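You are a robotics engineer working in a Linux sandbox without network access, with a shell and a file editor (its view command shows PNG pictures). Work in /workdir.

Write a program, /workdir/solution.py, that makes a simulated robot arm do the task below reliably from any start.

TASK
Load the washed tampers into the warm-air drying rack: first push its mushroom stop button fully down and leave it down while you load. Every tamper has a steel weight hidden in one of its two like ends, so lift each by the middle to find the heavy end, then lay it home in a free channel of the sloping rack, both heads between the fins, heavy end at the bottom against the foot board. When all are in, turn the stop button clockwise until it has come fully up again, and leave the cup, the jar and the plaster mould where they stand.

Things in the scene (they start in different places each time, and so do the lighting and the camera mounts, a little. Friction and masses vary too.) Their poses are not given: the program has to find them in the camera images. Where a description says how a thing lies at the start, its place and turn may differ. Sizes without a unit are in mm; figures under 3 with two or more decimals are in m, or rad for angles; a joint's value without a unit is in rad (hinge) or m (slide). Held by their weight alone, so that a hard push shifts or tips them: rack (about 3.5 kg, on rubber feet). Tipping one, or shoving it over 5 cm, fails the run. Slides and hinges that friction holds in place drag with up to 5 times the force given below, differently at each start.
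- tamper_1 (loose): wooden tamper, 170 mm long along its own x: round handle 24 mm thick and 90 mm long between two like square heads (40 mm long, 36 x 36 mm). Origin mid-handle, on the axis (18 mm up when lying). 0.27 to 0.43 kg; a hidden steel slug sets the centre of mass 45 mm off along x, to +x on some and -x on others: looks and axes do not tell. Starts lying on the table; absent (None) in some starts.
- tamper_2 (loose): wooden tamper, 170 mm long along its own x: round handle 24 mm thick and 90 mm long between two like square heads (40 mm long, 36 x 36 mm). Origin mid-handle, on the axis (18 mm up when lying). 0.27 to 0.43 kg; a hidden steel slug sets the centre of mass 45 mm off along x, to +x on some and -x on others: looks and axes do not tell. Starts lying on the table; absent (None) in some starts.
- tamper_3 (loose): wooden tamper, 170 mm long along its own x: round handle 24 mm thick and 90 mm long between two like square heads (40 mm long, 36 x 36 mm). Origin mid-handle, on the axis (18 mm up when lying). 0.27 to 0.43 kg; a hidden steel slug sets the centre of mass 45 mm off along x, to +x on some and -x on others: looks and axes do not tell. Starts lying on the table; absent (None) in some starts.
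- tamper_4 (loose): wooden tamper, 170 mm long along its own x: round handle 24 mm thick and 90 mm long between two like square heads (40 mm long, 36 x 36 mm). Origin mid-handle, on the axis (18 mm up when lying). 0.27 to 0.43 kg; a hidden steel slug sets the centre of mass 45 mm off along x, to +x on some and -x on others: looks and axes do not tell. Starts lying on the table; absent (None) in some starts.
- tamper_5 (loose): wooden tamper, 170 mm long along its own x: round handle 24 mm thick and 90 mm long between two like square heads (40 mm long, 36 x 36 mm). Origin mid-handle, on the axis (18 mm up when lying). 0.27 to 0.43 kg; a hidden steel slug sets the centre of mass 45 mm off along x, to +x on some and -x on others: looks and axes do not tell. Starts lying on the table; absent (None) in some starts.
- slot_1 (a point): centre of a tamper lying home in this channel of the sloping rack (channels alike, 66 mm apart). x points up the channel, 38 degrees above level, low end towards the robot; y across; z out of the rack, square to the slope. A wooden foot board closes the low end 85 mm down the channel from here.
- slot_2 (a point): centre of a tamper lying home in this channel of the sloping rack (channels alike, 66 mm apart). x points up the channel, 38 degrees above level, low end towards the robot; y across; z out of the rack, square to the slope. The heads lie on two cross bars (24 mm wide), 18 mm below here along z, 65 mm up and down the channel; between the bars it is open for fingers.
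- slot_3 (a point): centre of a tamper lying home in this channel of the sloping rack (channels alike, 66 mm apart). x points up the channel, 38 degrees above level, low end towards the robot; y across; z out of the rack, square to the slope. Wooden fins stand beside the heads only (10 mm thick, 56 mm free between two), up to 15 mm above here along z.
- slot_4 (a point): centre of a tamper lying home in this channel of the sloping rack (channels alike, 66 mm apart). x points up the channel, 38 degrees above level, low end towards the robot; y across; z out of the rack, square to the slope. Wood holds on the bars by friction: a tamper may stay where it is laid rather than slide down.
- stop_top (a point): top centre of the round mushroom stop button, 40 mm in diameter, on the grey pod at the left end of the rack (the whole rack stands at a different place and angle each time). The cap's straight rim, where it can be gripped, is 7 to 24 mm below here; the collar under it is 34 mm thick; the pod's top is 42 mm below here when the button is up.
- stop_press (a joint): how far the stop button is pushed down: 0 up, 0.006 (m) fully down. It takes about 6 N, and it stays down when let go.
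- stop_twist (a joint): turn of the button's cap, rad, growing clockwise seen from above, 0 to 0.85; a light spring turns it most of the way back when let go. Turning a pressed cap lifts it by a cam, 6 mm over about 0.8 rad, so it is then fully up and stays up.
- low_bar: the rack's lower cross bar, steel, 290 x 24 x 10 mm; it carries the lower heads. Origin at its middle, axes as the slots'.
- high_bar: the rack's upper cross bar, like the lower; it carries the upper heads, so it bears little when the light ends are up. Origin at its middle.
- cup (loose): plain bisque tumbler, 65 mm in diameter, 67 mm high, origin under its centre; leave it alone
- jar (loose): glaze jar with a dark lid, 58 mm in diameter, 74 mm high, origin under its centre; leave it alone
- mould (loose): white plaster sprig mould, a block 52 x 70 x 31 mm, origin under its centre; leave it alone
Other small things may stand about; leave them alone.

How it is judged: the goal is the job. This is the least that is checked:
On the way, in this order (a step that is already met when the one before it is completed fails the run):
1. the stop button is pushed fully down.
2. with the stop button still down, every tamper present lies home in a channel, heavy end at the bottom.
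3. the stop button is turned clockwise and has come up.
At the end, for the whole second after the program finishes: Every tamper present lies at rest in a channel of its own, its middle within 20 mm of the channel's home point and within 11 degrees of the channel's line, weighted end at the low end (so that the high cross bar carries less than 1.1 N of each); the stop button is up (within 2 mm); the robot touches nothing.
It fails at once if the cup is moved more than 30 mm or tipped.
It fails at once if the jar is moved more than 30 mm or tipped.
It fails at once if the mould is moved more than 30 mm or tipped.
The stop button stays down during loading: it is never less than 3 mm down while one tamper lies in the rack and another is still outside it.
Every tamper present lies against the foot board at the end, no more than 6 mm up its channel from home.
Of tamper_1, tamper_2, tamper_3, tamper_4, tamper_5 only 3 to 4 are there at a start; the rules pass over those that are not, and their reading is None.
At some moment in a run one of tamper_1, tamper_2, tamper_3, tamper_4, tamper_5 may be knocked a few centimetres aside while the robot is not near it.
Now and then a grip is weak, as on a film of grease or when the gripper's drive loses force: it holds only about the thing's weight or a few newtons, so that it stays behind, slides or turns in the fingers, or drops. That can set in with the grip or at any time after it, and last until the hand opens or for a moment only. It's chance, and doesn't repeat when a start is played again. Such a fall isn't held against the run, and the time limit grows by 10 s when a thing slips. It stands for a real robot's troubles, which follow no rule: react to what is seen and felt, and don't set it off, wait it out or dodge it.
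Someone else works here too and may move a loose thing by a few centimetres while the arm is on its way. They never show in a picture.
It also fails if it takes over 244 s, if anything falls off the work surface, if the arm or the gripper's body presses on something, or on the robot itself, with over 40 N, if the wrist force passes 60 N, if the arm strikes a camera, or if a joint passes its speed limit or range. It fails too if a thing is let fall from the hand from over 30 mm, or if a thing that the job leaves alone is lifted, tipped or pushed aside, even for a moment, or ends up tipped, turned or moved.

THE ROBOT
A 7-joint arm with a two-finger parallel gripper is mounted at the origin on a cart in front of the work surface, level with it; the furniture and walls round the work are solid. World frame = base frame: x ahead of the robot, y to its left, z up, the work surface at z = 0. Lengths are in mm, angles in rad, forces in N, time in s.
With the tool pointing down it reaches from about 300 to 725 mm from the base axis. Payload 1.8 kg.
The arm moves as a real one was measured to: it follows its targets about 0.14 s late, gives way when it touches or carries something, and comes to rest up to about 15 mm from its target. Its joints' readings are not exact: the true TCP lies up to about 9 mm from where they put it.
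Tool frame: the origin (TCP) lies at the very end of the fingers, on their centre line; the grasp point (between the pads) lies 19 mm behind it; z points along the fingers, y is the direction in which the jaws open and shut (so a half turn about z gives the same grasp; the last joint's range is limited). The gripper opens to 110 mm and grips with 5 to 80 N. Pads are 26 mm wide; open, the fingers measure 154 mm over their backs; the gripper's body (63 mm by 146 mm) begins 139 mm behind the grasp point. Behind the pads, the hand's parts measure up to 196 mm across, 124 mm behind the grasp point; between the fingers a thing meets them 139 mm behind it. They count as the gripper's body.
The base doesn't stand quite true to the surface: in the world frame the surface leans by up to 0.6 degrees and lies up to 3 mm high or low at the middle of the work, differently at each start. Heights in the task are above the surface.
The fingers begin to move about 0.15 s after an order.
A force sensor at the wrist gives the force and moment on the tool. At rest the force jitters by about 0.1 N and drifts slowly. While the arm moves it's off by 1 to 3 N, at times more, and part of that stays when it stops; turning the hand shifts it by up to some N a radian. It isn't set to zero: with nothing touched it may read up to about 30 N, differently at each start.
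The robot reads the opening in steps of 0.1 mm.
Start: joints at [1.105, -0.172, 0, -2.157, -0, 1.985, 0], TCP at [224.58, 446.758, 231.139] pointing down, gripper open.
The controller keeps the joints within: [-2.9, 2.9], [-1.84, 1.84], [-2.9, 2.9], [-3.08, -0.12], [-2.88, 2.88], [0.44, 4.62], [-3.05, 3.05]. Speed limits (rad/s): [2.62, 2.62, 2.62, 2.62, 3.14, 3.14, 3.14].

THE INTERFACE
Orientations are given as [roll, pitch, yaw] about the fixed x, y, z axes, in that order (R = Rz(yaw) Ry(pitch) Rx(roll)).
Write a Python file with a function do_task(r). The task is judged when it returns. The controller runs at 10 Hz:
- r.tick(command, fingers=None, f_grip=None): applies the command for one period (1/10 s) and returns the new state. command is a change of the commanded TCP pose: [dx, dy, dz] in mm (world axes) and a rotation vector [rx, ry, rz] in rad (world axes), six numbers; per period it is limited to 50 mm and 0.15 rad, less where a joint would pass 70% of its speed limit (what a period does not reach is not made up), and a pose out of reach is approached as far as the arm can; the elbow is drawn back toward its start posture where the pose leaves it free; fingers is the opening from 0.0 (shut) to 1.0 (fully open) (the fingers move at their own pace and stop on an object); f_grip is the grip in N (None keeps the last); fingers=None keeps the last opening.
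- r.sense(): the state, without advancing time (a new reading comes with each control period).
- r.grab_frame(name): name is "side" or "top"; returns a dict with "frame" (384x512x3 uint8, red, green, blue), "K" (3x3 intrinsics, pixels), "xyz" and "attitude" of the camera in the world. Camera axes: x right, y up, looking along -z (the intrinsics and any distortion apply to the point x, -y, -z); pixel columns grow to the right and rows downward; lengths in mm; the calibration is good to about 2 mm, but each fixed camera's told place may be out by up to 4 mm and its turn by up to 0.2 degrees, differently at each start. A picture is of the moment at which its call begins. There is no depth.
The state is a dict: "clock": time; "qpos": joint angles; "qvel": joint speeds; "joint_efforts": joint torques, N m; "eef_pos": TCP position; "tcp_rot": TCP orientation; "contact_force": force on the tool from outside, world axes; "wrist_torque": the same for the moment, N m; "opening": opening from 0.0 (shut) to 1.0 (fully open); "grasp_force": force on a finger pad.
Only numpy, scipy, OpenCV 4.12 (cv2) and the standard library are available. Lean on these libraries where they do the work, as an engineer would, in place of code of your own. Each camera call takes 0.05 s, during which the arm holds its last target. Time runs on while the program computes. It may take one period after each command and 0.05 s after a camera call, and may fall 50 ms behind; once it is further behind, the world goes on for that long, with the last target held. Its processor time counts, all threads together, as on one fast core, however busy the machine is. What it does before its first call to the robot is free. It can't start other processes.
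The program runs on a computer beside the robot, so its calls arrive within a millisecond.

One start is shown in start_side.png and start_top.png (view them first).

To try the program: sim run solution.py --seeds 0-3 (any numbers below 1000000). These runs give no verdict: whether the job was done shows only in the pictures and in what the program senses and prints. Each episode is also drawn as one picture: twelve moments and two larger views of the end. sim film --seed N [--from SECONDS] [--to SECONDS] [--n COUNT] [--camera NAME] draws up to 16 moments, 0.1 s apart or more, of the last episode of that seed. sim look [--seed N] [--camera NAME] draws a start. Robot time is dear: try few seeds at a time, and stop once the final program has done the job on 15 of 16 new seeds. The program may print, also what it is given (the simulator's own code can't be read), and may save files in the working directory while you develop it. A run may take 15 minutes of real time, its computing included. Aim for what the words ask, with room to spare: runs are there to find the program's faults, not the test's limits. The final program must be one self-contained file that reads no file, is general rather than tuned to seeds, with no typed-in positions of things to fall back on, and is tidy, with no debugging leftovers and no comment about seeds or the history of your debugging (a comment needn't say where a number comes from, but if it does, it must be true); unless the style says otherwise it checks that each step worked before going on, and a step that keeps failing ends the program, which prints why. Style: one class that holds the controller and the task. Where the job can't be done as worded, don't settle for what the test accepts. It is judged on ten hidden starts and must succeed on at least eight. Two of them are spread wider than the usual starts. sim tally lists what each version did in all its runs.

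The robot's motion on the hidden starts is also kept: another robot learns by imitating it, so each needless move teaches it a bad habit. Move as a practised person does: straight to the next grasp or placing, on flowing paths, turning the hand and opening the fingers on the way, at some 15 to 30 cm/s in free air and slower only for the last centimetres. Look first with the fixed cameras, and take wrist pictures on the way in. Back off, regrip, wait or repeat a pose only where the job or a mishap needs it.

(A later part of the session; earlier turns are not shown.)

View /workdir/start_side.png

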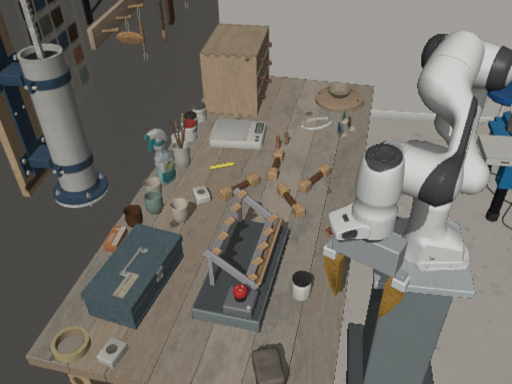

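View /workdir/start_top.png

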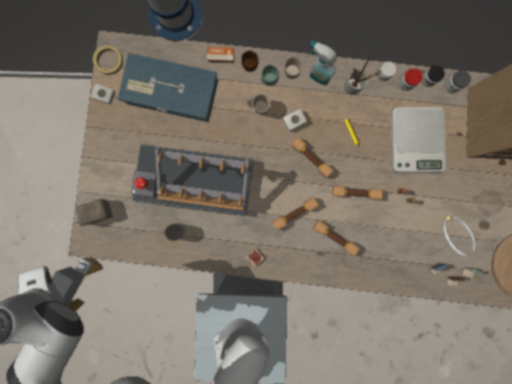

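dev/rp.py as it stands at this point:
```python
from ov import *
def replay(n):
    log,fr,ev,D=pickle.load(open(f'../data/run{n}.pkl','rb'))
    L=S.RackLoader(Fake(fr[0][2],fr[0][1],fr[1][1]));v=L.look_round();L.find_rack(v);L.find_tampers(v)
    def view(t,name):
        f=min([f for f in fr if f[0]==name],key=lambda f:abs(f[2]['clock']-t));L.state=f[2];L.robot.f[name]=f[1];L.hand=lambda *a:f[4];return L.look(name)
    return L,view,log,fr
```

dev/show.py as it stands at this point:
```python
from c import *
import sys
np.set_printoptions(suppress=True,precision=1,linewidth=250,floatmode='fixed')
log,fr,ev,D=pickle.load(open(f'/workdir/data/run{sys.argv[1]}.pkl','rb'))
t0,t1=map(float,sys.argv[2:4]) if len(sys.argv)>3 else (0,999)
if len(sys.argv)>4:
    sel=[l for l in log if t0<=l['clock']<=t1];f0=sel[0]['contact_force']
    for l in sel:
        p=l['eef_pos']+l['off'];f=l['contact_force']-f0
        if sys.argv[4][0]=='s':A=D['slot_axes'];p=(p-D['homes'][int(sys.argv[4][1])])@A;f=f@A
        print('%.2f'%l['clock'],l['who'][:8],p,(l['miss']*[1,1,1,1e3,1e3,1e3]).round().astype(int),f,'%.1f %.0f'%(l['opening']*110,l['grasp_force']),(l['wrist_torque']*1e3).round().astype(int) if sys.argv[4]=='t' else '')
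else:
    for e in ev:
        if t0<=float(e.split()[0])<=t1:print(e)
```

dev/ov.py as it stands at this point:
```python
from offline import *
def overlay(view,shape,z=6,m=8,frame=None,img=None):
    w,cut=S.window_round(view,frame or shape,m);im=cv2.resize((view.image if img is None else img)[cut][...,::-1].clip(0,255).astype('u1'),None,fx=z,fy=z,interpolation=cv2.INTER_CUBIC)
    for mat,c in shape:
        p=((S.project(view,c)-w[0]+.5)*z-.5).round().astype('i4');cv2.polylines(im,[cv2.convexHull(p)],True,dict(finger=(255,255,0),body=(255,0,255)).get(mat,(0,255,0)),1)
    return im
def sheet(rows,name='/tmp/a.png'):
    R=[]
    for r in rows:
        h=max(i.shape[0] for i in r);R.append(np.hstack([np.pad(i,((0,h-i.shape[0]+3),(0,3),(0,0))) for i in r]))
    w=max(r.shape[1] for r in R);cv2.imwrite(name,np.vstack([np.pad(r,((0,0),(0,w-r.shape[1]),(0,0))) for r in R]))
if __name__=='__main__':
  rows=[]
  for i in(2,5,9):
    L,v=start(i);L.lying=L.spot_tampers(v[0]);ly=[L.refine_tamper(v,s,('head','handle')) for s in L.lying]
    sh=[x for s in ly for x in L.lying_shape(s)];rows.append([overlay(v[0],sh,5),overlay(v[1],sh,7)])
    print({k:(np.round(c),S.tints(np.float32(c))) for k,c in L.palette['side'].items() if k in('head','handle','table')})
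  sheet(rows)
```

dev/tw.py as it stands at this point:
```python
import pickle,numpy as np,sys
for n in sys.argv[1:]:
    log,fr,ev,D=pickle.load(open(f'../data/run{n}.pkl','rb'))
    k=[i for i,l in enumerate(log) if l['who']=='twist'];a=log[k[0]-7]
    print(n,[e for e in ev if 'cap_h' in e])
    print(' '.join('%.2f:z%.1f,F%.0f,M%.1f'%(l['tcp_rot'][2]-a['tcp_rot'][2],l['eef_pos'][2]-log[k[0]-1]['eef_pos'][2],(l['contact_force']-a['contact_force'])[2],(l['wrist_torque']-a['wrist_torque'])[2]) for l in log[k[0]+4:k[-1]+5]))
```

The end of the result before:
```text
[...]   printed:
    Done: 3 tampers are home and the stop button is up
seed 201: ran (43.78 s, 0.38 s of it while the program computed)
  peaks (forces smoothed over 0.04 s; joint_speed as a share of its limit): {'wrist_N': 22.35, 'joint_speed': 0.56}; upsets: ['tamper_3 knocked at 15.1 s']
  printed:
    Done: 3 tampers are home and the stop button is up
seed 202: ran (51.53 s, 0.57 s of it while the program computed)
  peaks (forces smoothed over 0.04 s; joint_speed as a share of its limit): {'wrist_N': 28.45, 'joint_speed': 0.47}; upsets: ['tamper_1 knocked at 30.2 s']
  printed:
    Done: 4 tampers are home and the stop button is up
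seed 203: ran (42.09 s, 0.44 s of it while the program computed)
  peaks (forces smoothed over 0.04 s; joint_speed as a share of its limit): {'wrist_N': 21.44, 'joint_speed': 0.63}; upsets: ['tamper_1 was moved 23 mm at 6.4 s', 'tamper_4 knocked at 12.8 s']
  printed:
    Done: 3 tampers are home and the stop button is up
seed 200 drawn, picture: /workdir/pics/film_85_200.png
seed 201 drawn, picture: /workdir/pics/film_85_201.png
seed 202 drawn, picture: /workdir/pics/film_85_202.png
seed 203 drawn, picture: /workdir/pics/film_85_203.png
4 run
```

```bash
cd /workdir; sim run solution.py --seeds 204-207 | grep -v "printed:"; cat > dev/ends.py <<'E'
import sys,glob,cv2,numpy as np,os
T=[]
for s in sys.argv[1:]:
    im=cv2.imread(max(glob.glob(f'/workdir/pics/film_*_{s}.png'),key=os.path.getmtime));h=im.shape[0]-450
    t=np.hstack([im[h+90:h+350,40:520],im[h+130:h+390,720:1060]]);cv2.putText(t,s,(5,20),0,.7,(0,255,255),2);T.append(t)
cv2.imwrite('/tmp/a.png',np.vstack([np.hstack(T[i:i+2]) for i in range(0,len(T),2)]))
E
python3 dev/ends.py $(seq 200 207)
```

View /tmp/a.png

```text
seed 204: ran (45.93 s, 0.47 s of it while the program computed)
  peaks (forces smoothed over 0.04 s; joint_speed as a share of its limit): {'wrist_N': 26.79, 'joint_speed': 0.46}; upsets: ['tamper_3 knocked at 21.2 s']
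    Done: 3 tampers are home and the stop button is up
seed 205: ran (50.22 s, 0.62 s of it while the program computed)
  peaks (forces smoothed over 0.04 s; joint_speed as a share of its limit): {'wrist_N': 24.3, 'joint_speed': 0.71}; upsets: ['tamper_1 knocked at 11.7 s', 'tamper_1 was moved 21 mm at 17.5 s']
    Done: 3 tampers are home and the stop button is up
seed 206: ran (46.8 s, 0.5 s of it while the program computed)
  peaks (forces smoothed over 0.04 s; joint_speed as a share of its limit): {'wrist_N': 17.45, 'joint_speed': 0.47}; upsets: ['rack was moved 22 mm at 11.9 s']
    Done: 3 tampers are home and the stop button is up
seed 207: ran (49.83 s, 0.42 s of it while the program computed)
  peaks (forces smoothed over 0.04 s; joint_speed as a share of its limit): {'wrist_N': 25.06, 'joint_speed': 0.44}; upsets: ['tamper_1 was moved 16 mm at 6.9 s']
    Done: 3 tampers are home and the stop button is up
seed 204 drawn, picture: /workdir/pics/film_89_204.png
seed 205 drawn, picture: /workdir/pics/film_89_205.png
seed 206 drawn, picture: /workdir/pics/film_89_206.png
seed 207 drawn, picture: /workdir/pics/film_89_207.png
4 run
```

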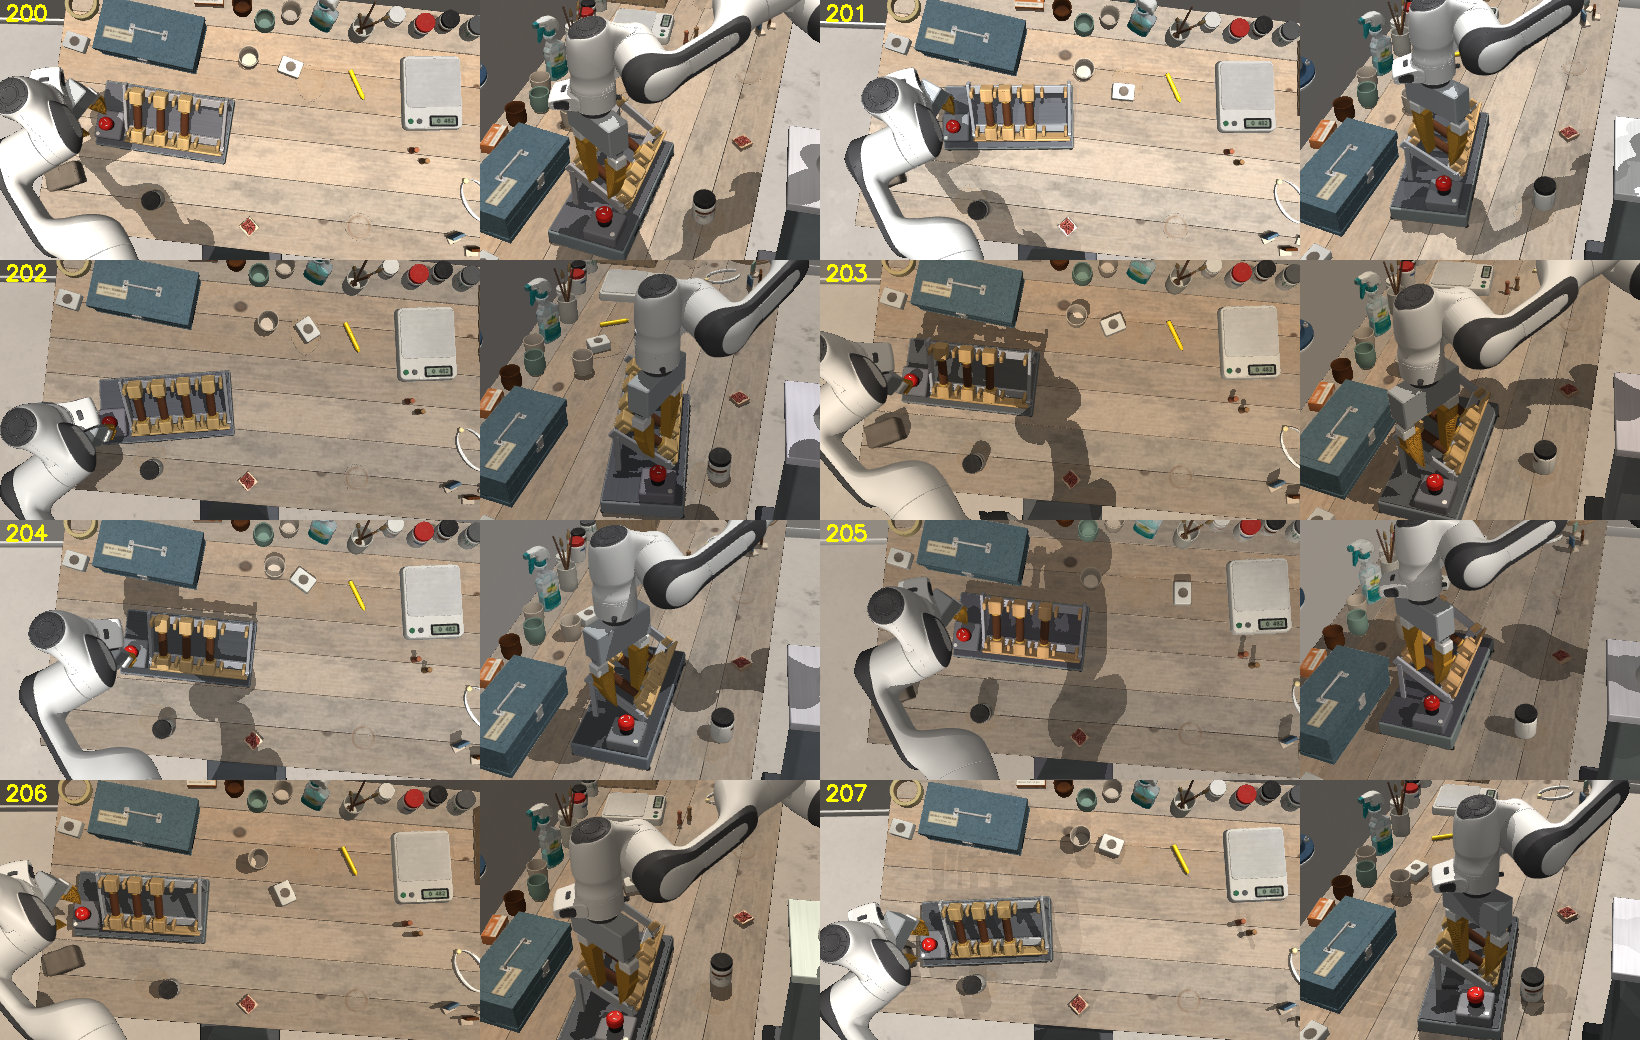

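```bash
cd /workdir; sim run solution.py --seeds 208-211 | grep -v "printed:\|drawn"; sim run solution.py --seeds 212-215 | grep -v "printed:\|drawn"; python3 dev/ends.py $(seq 208 215); sim tally | tail -8; md5sum solution.py
```

View /tmp/a.png

```text
seed 208: ran (60.08 s, 0.58 s of it while the program computed)
  peaks (forces smoothed over 0.04 s; joint_speed as a share of its limit): {'wrist_N': 21.87, 'joint_speed': 0.65}; upsets: ['tamper_1 knocked at 44.4 s']
    Done: 4 tampers are home and the stop button is up
seed 209: ran (54.41 s, 0.61 s of it while the program computed)
  peaks (forces smoothed over 0.04 s; joint_speed as a share of its limit): {'wrist_N': 31.16, 'joint_speed': 0.49}
    Done: 4 tampers are home and the stop button is up
seed 210: ran (51.83 s, 0.63 s of it while the program computed)
  peaks (forces smoothed over 0.04 s; joint_speed as a share of its limit): {'wrist_N': 26.73, 'joint_speed': 0.69}; upsets: ['tamper_1 was moved 23 mm at 6.6 s', 'tamper_2 knocked at 45.6 s']
    Done: 4 tampers are home and the stop button is up
seed 211: ran (39.44 s, 0.44 s of it while the program computed)
  peaks (forces smoothed over 0.04 s; joint_speed as a share of its limit): {'wrist_N': 21.83, 'joint_speed': 0.49}; upsets: ['tamper_1 was moved 22 mm at 6.7 s', 'tamper_5 knocked at 24.4 s']
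    Done: 3 tampers are home and the stop button is up
4 run
seed 212: ran (53.35 s, 0.65 s of it while the program computed)
  peaks (forces smoothed over 0.04 s; joint_speed as a share of its limit): {'wrist_N': 27.27, 'joint_speed': 0.69}
    Done: 4 tampers are home and the stop button is up
seed 213: ran (48.31 s, 0.41 s of it while the program computed)
  peaks (forces smoothed over 0.04 s; joint_speed as a share of its limit): {'wrist_N': 28.02, 'joint_speed': 0.69}
    Done: 3 tampers are home and the stop button is up
seed 214: ran (39.29 s, 0.34 s of it while the program computed)
  peaks (forces smoothed over 0.04 s; joint_speed as a share of its limit): {'wrist_N': 28.8, 'joint_speed': 0.55}; upsets: ['tamper_1 was moved 24 mm at 5.7 s', 'tamper_5 knocked at 24.0 s']
    Done: 3 tampers are home and the stop button is up
seed 215: ran (45.77 s, 0.52 s of it while the program computed)
  peaks (forces smoothed over 0.04 s; joint_speed as a share of its limit): {'wrist_N': 30.77, 'joint_speed': 0.45}; upsets: ['rack was moved 25 mm at 2.0 s']
    Done: 3 tampers are home and the stop button is up
4 run
version 14, dev/logged.py: 1 runs, on seeds 17; peak wrist force 35 N, highest fall 57 mm, largest shift of a thing to be left alone 16 mm
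version 15, dev/logged.py: 1 runs, on seeds 17; peak wrist force 25 N, highest fall 2 mm, largest shift of a thing to be left alone 0 mm
version 16, dev/logged.py: 4 runs, on seeds 19-22; peak wrist force 28 N, highest fall 43 mm, largest shift of a thing to be left alone 0 mm
version 17, dev/logged.py: 7 runs, on seeds 20,23,78,87,99,111,135; peak wrist force 33 N, highest fall 1 mm, largest shift of a thing to be left alone 0 mm
version 18, dev/logged.py: 4 runs, on seeds 20,23,87,99; peak wrist force 33 N, highest fall 0 mm, largest shift of a thing to be left alone 0 mm
version 19, dev/logged.py: 6 runs, on seeds 24-28,99; peak wrist force 33 N, highest fall 1 mm, largest shift of a thing to be left alone 4 mm
version 20, dev/logged.py: 6 runs, on seeds 62,85,102,115,126,132; peak wrist force 36 N, highest fall 0 mm, largest shift of a thing to be left alone 0 mm
version 21, solution.py as it stands: 16 runs, on seeds 200-215; peak wrist force 31 N, highest fall 1 mm, largest shift of a thing to be left alone 0 mm
3206e326745a8f2cfca99e9a71ca169a  solution.py
```

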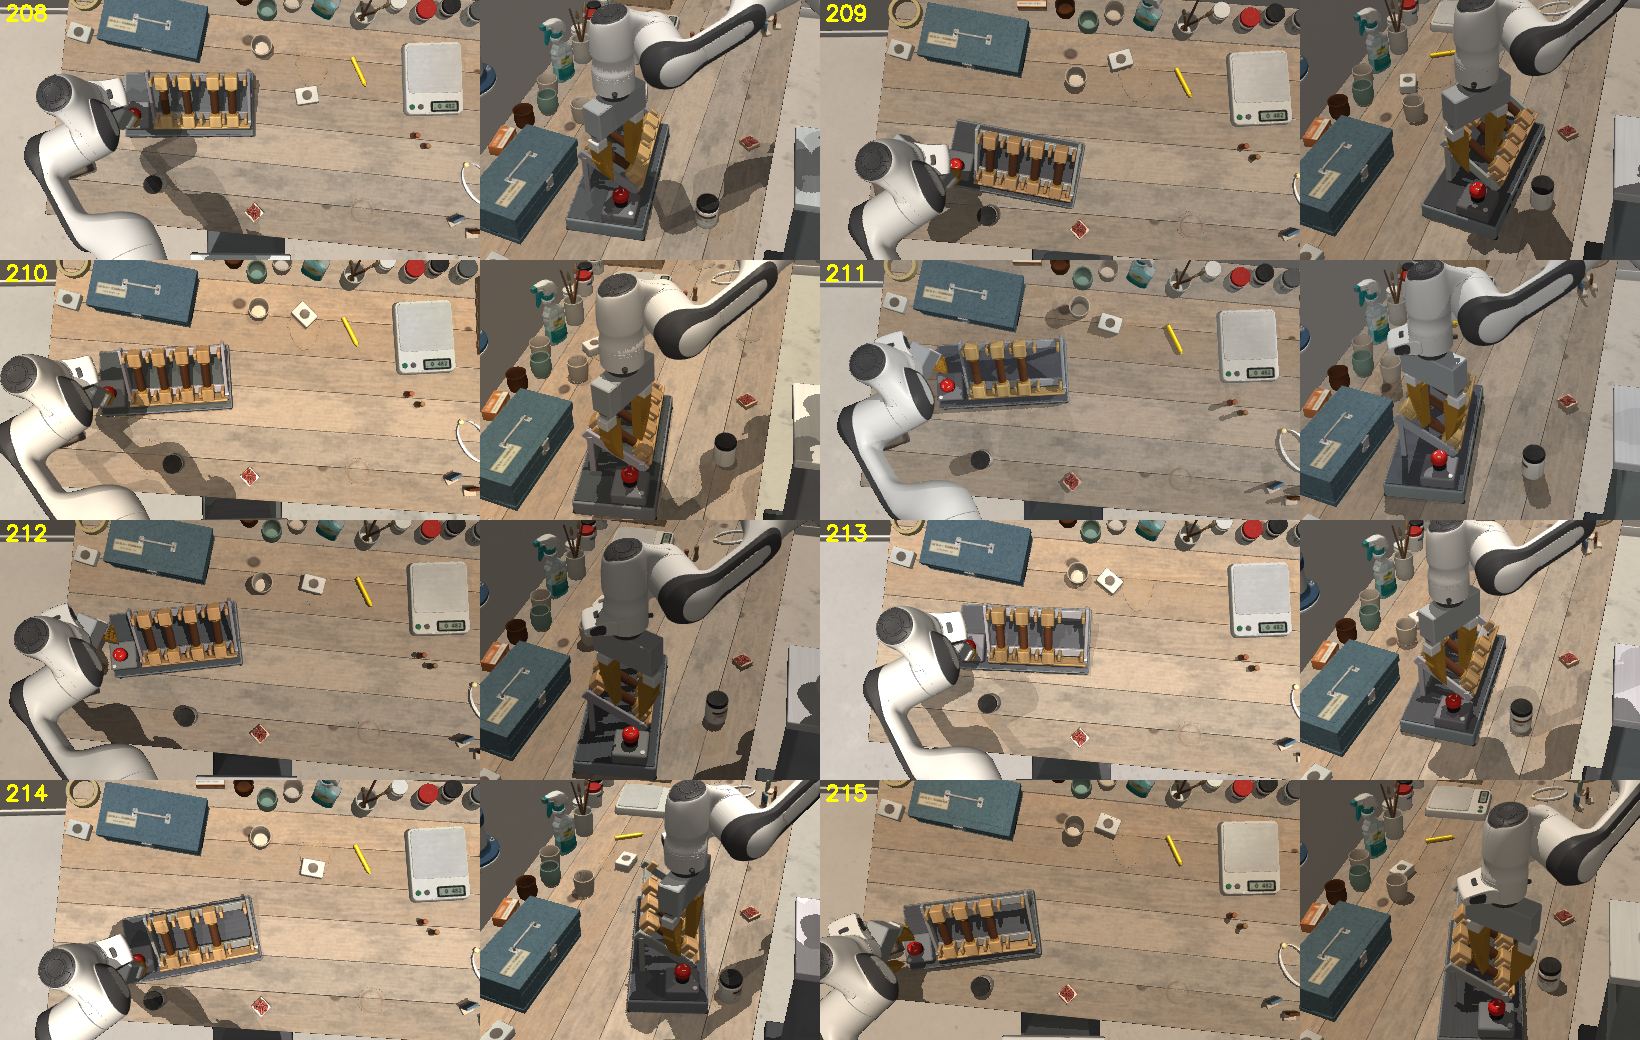

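```bash
cd /workdir; sim tally | sed -n '8,14p'; cd dev; export OMP_NUM_THREADS=1 OPENBLAS_NUM_THREADS=1; cat > d12.py <<'E'
from rp import *
r=[]
for n in(24,25,26,27,28,99):
    log,fr,ev,D=pickle.load(open(f'../data/run{n}.pkl','rb'));T=[f for f in fr if f[0]=='top']
    a,b=T[0][1]['frame'].astype('f4'),T[-1][1]['frame'].astype('f4')
    im=np.hstack([a[80:310,110:380,::-1],(128+3*(b-a))[80:310,110:380,::-1]]).clip(0,255).astype('u1');im=cv2.resize(im,None,fx=1.6,fy=1.6);cv2.putText(im,str(n),(5,20),0,.7,(0,255,255),2);r.append(im)
sheet([r[:2],r[2:4],r[4:]])
E
python3 d12.py
```

View /tmp/a.png

```text
version 16, dev/logged.py: 4 runs, on seeds 19-22; peak wrist force 28 N, highest fall 43 mm, largest shift of a thing to be left alone 0 mm
version 17, dev/logged.py: 7 runs, on seeds 20,23,78,87,99,111,135; peak wrist force 33 N, highest fall 1 mm, largest shift of a thing to be left alone 0 mm
version 18, dev/logged.py: 4 runs, on seeds 20,23,87,99; peak wrist force 33 N, highest fall 0 mm, largest shift of a thing to be left alone 0 mm
version 19, dev/logged.py: 6 runs, on seeds 24-28,99; peak wrist force 33 N, highest fall 1 mm, largest shift of a thing to be left alone 4 mm
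version 20, dev/logged.py: 6 runs, on seeds 62,85,102,115,126,132; peak wrist force 36 N, highest fall 0 mm, largest shift of a thing to be left alone 0 mm
version 21, solution.py as it stands: 16 runs, on seeds 200-215; peak wrist force 31 N, highest fall 1 mm, largest shift of a thing to be left alone 0 mm
```

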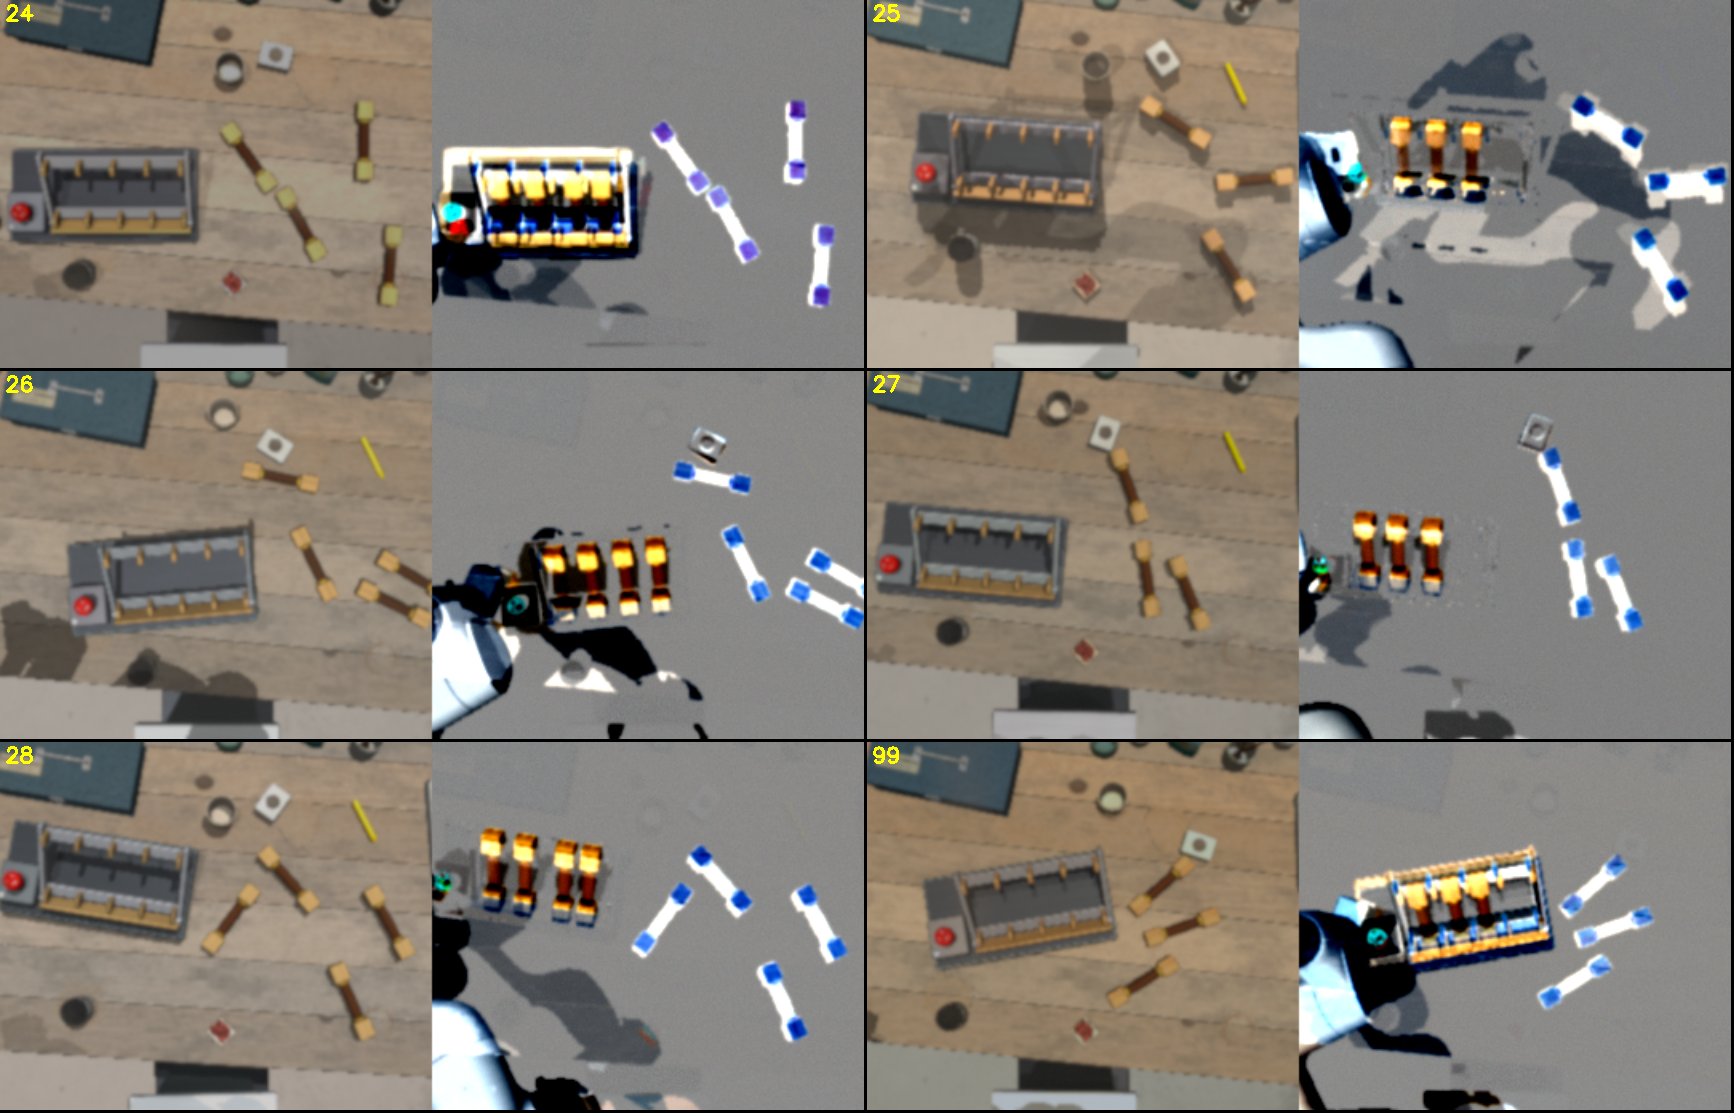

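```bash
cd /workdir/dev; export OMP_NUM_THREADS=1 OPENBLAS_NUM_THREADS=1; python3 show.py 26 14 20 | grep "reach_for\|lever\|correct" | cut -c1-220;  python3 show.py 26 16.2 19 w | cut -c1-120; python3 show.py 27 | grep "reach_for<\|lever" | cut -c1-200; cat > d13.py <<'E'
from rp import *
for n in(26,27):
    L,view,log,fr=replay(n);v=L.cameras['top'];L.survey(v);s=max(L.lying,key=lambda s:s[0]);L.target=log[150]['target']
    g=L.choose_grasp(s,1,(L.lean_for(1),));print(s,vars(g))
    c=(L.clutter-s[:3])@S.spot_axes(s);print(c[np.linalg.norm(c[:,:2],axis=1)<(62 if n==26 else 110)].round(0)[:,:2].tolist())
    p=S.project(v,np.array([*L.clutter[np.linalg.norm(c[:,:2],axis=1)<160].mean(0)])).astype(int);cut=np.s_[p[1]-12:p[1]+12,p[0]-12:p[0]+12];T=[f for f in fr if f[0]=='top']
    print([(round(f[2]['clock'],1),int(np.abs(f[1]['frame'][cut].astype(int)-T[0][1]['frame'][cut]).mean()*10)) for f in T])
E
python3 d13.py
```

```text
16.0 follow_tamper<reach_for [ 688.6 -155.6   19.2    1.4    0. ]
16.4 correct_hand<sight_fingers d=[-0.3 -0. ] off=[-6.2  0.2 -1.2]
16.4 follow_tamper<reach_for [ 688.7 -155.    19.2    1.3    0. ]
16.7 reach_for<fetch ([ 688.7 -155.    19.2    1.3    0. ], {'pose': array([ 688.1, -157.7,    5.3,   -0.2,    0. ,    1.3]), 'opening': 52, 'thickness': 24, 'worth': np.float64(3.)
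19.6 heavy_lever<lift -83.28
16.25 reach_fo [ 671.4 -126.9  153.3] [  0  -2   1  -6   4 -19] [0.0 0.0 0.0] 52.0 0 
16.35 reach_fo [ 679.4 -136.6  134.1] [-3  0  8 -2 -1  4] [1.2 1.0 0.3] 52.0 0 
16.45 reach_fo [ 685.6 -144.5  111.6] [-2 -1  6 -1  0 -2] [-0.1  0.3 -0.6] 52.0 0 
16.60 reach_fo [ 689.2 -151.4   78.8] [-1 -1  4  0 -2 -6] [-2.4  2.2 -0.9] 52.0 0 
16.70 reach_fo [ 691.6 -153.1   62.5] [  0   1   1   2 -13  -7] [-1.5  1.9 -1.3] 52.0 0 
16.80 lower [ 693.5 -153.7   50.8] [ -2   1   8   4 -14   1] [-1.7  1.2 -3.4] 52.0 0 
16.90 lower [ 695.5 -154.3   44.3] [ -4   2   5   5 -11   3] [-1.2  2.1 -2.0] 52.0 0 
17.00 lower [ 696.9 -155.2   40.1] [-6  1  2  5 -6  4] [-0.4  1.1 -0.9] 52.0 0 
17.10 lower [ 696.4 -156.4   35.0] [-7  1 -3  5 -1  3] [-0.0  2.4 -1.4] 52.0 0 
17.20 lower [ 694.2 -157.3   29.0] [-7  2 -6  5  2  2] [-0.5  1.8 -0.5] 52.0 0 
17.30 lower [ 691.4 -157.7   23.2] [-5  2 -7  4  2  1] [-0.5  1.0 -2.4] 52.0 0 
17.40 lower [ 688.8 -157.4   18.0] [-3  2 -6  3  0  2] [-0.6  1.8 -0.7] 52.0 0 
17.50 lower [ 687.4 -156.9   14.2] [ 0  2 -3  2 -3  2] [-1.8  1.6 -0.8] 52.0 1 
17.60 lower [ 687.2 -156.6   11.3] [ 1  1 -1  0 -4  2] [-1.6  1.5 -1.0] 52.0 1 
17.70 close [ 687.3 -156.7    8.8] [ 1  0 -1 -1 -3  2] [-1.7  1.7 -2.0] 52.0 0 
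17.80 close [ 687.7 -157.0    7.0] [ 1 -1 -2 -2 -2  2] [-0.8  1.7 -2.0] 43.0 0 
17.90 close [ 689.0 -157.2    6.3] [ 0 -1 -2 -2  0  2] [-1.3  2.0  0.4] 20.2 69 
18.10 lift [ 689.2 -157.1    6.4] [ 0  0  0 -3  3  1] [-0.7  1.2 -3.0] 18.6 46 
18.20 lift [ 689.4 -157.0    6.6] [ 0  0  0 -3  4  1] [-0.4  1.1 -4.0] 18.9 43 
18.30 pick_up [ 689.3 -156.8    6.3] [ 0  0  0 -3  4  1] [-0.7  1.0 -1.1] 18.9 43 
18.40 pick_up [ 689.3 -156.8    6.2] [ 0  0  0 -2  2  0] [-0.9  1.7 -2.1] 28.1 0 
18.50 pick_up [ 689.4 -156.0    6.1] [ 0  0  0 -1  1  0] [-1.3  1.5 -2.2] 48.7 0 
18.60 close [ 689.4 -155.6    5.9] [ 0 -1  0 -2  1  0] [-1.5  1.4 -2.2] 51.6 0 
18.70 close [ 689.4 -155.7    5.9] [ 0 -2  0 -3  1  0] [-1.0  1.4 -1.9] 42.8 0 
18.80 close [ 689.4 -155.6    5.8] [ 0 -1  0 -3  1  1] [-0.4  1.1 -2.2] 17.4 70 
19.00 lift [ 689.5 -155.6    5.9] [ 0  0  0 -4  1  1] [-0.9  0.9 -3.1] 17.3 70 
6.7 reach_for<fetch ([ 652.1 -135.7   13.3    0.3    0. ], {'pose': array([ 652.1, -135.7,   -2.7,    0. ,    0. ,    0.3]), 'opening': 52, 'thickness': 24, 'worth': 14.0, 'entry')
8.5 heavy_lever<lift -25.03
16.2 reach_for<fetch ([ 420.9 -159.3   13.3    0.1    0. ], {'pose': array([ 420.9, -159.3,   -2.7,    0. ,    0. ,    0.1]), 'opening': 52, 'thickness': 24, 'worth': 14.0, 'entry')
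18.1 heavy_lever<lift -43.09
25.6 reach_for<fetch ([ 416.6 -269.1   13.3    0.4    0. ], {'pose': array([ 416.6, -269.1,   -2.7,    0. ,    0. ,    0.4]), 'opening': 52, 'thickness': 24, 'worth': 14.0, 'entry')
27.6 heavy_lever<lift -43.08
[ 688.74 -158.15   19.2     1.35    0.  ] {'pose': array([ 688.13, -160.9 ,    5.28,   -0.2 ,    0.04,    1.35]), 'opening': 52, 'thickness': 24, 'worth': np.float64(3.7287687185302416), 'entry': array([ 690.06, -152.17,   49.38,   -0.2 ,    0.04,    1.35])}
[[7.0, -39.0], [15.0, -37.0], [1.0, -48.0], [8.0, -47.0], [16.0, -45.0], [24.0, -43.0], [32.0, -41.0], [-5.0, -58.0], [2.0, -56.0], [10.0, -54.0], [18.0, -53.0], [26.0, -51.0], [34.0, -49.0]]
[(0.0, 0), (1.6, 22), (1.9, 30), (4.1, 28), (6.2, 14), (7.9, 10), (11.3, 8), (13.9, 9), (17.9, 507), (18.8, 500), (21.4, 218), (24.2, 216), (28.0, 226), (32.0, 232), (34.9, 214), (37.7, 214), (41.8, 233), (45.9, 213), (48.7, 212), (50.8, 227), (51.2, 227), (55.3, 229)]
[ 652.09 -132.97   13.28    0.35    0.  ] {'pose': array([ 652.09, -132.97,   -2.72,    0.  ,   -0.  ,    0.35]), 'opening': 52, 'thickness': 24, 'worth': 14.0, 'entry': array([ 652.09, -132.97,   42.28,    0.  ,   -0.  ,    0.35])}
[[94.0, 13.0], [97.0, 21.0], [100.0, 28.0], [102.0, 11.0], [105.0, 18.0], [107.0, 0.0], [109.0, 8.0]]
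[(0.0, 0), (1.4, 17), (1.8, 19), (3.7, 13), (6.0, 455), (7.7, 28), (10.5, 62), (13.6, 61), (17.3, 62), (19.7, 61), (22.9, 60), (26.8, 68), (29.4, 61), (32.4, 60), (33.8, 61), (34.2, 62), (38.1, 61)]
```

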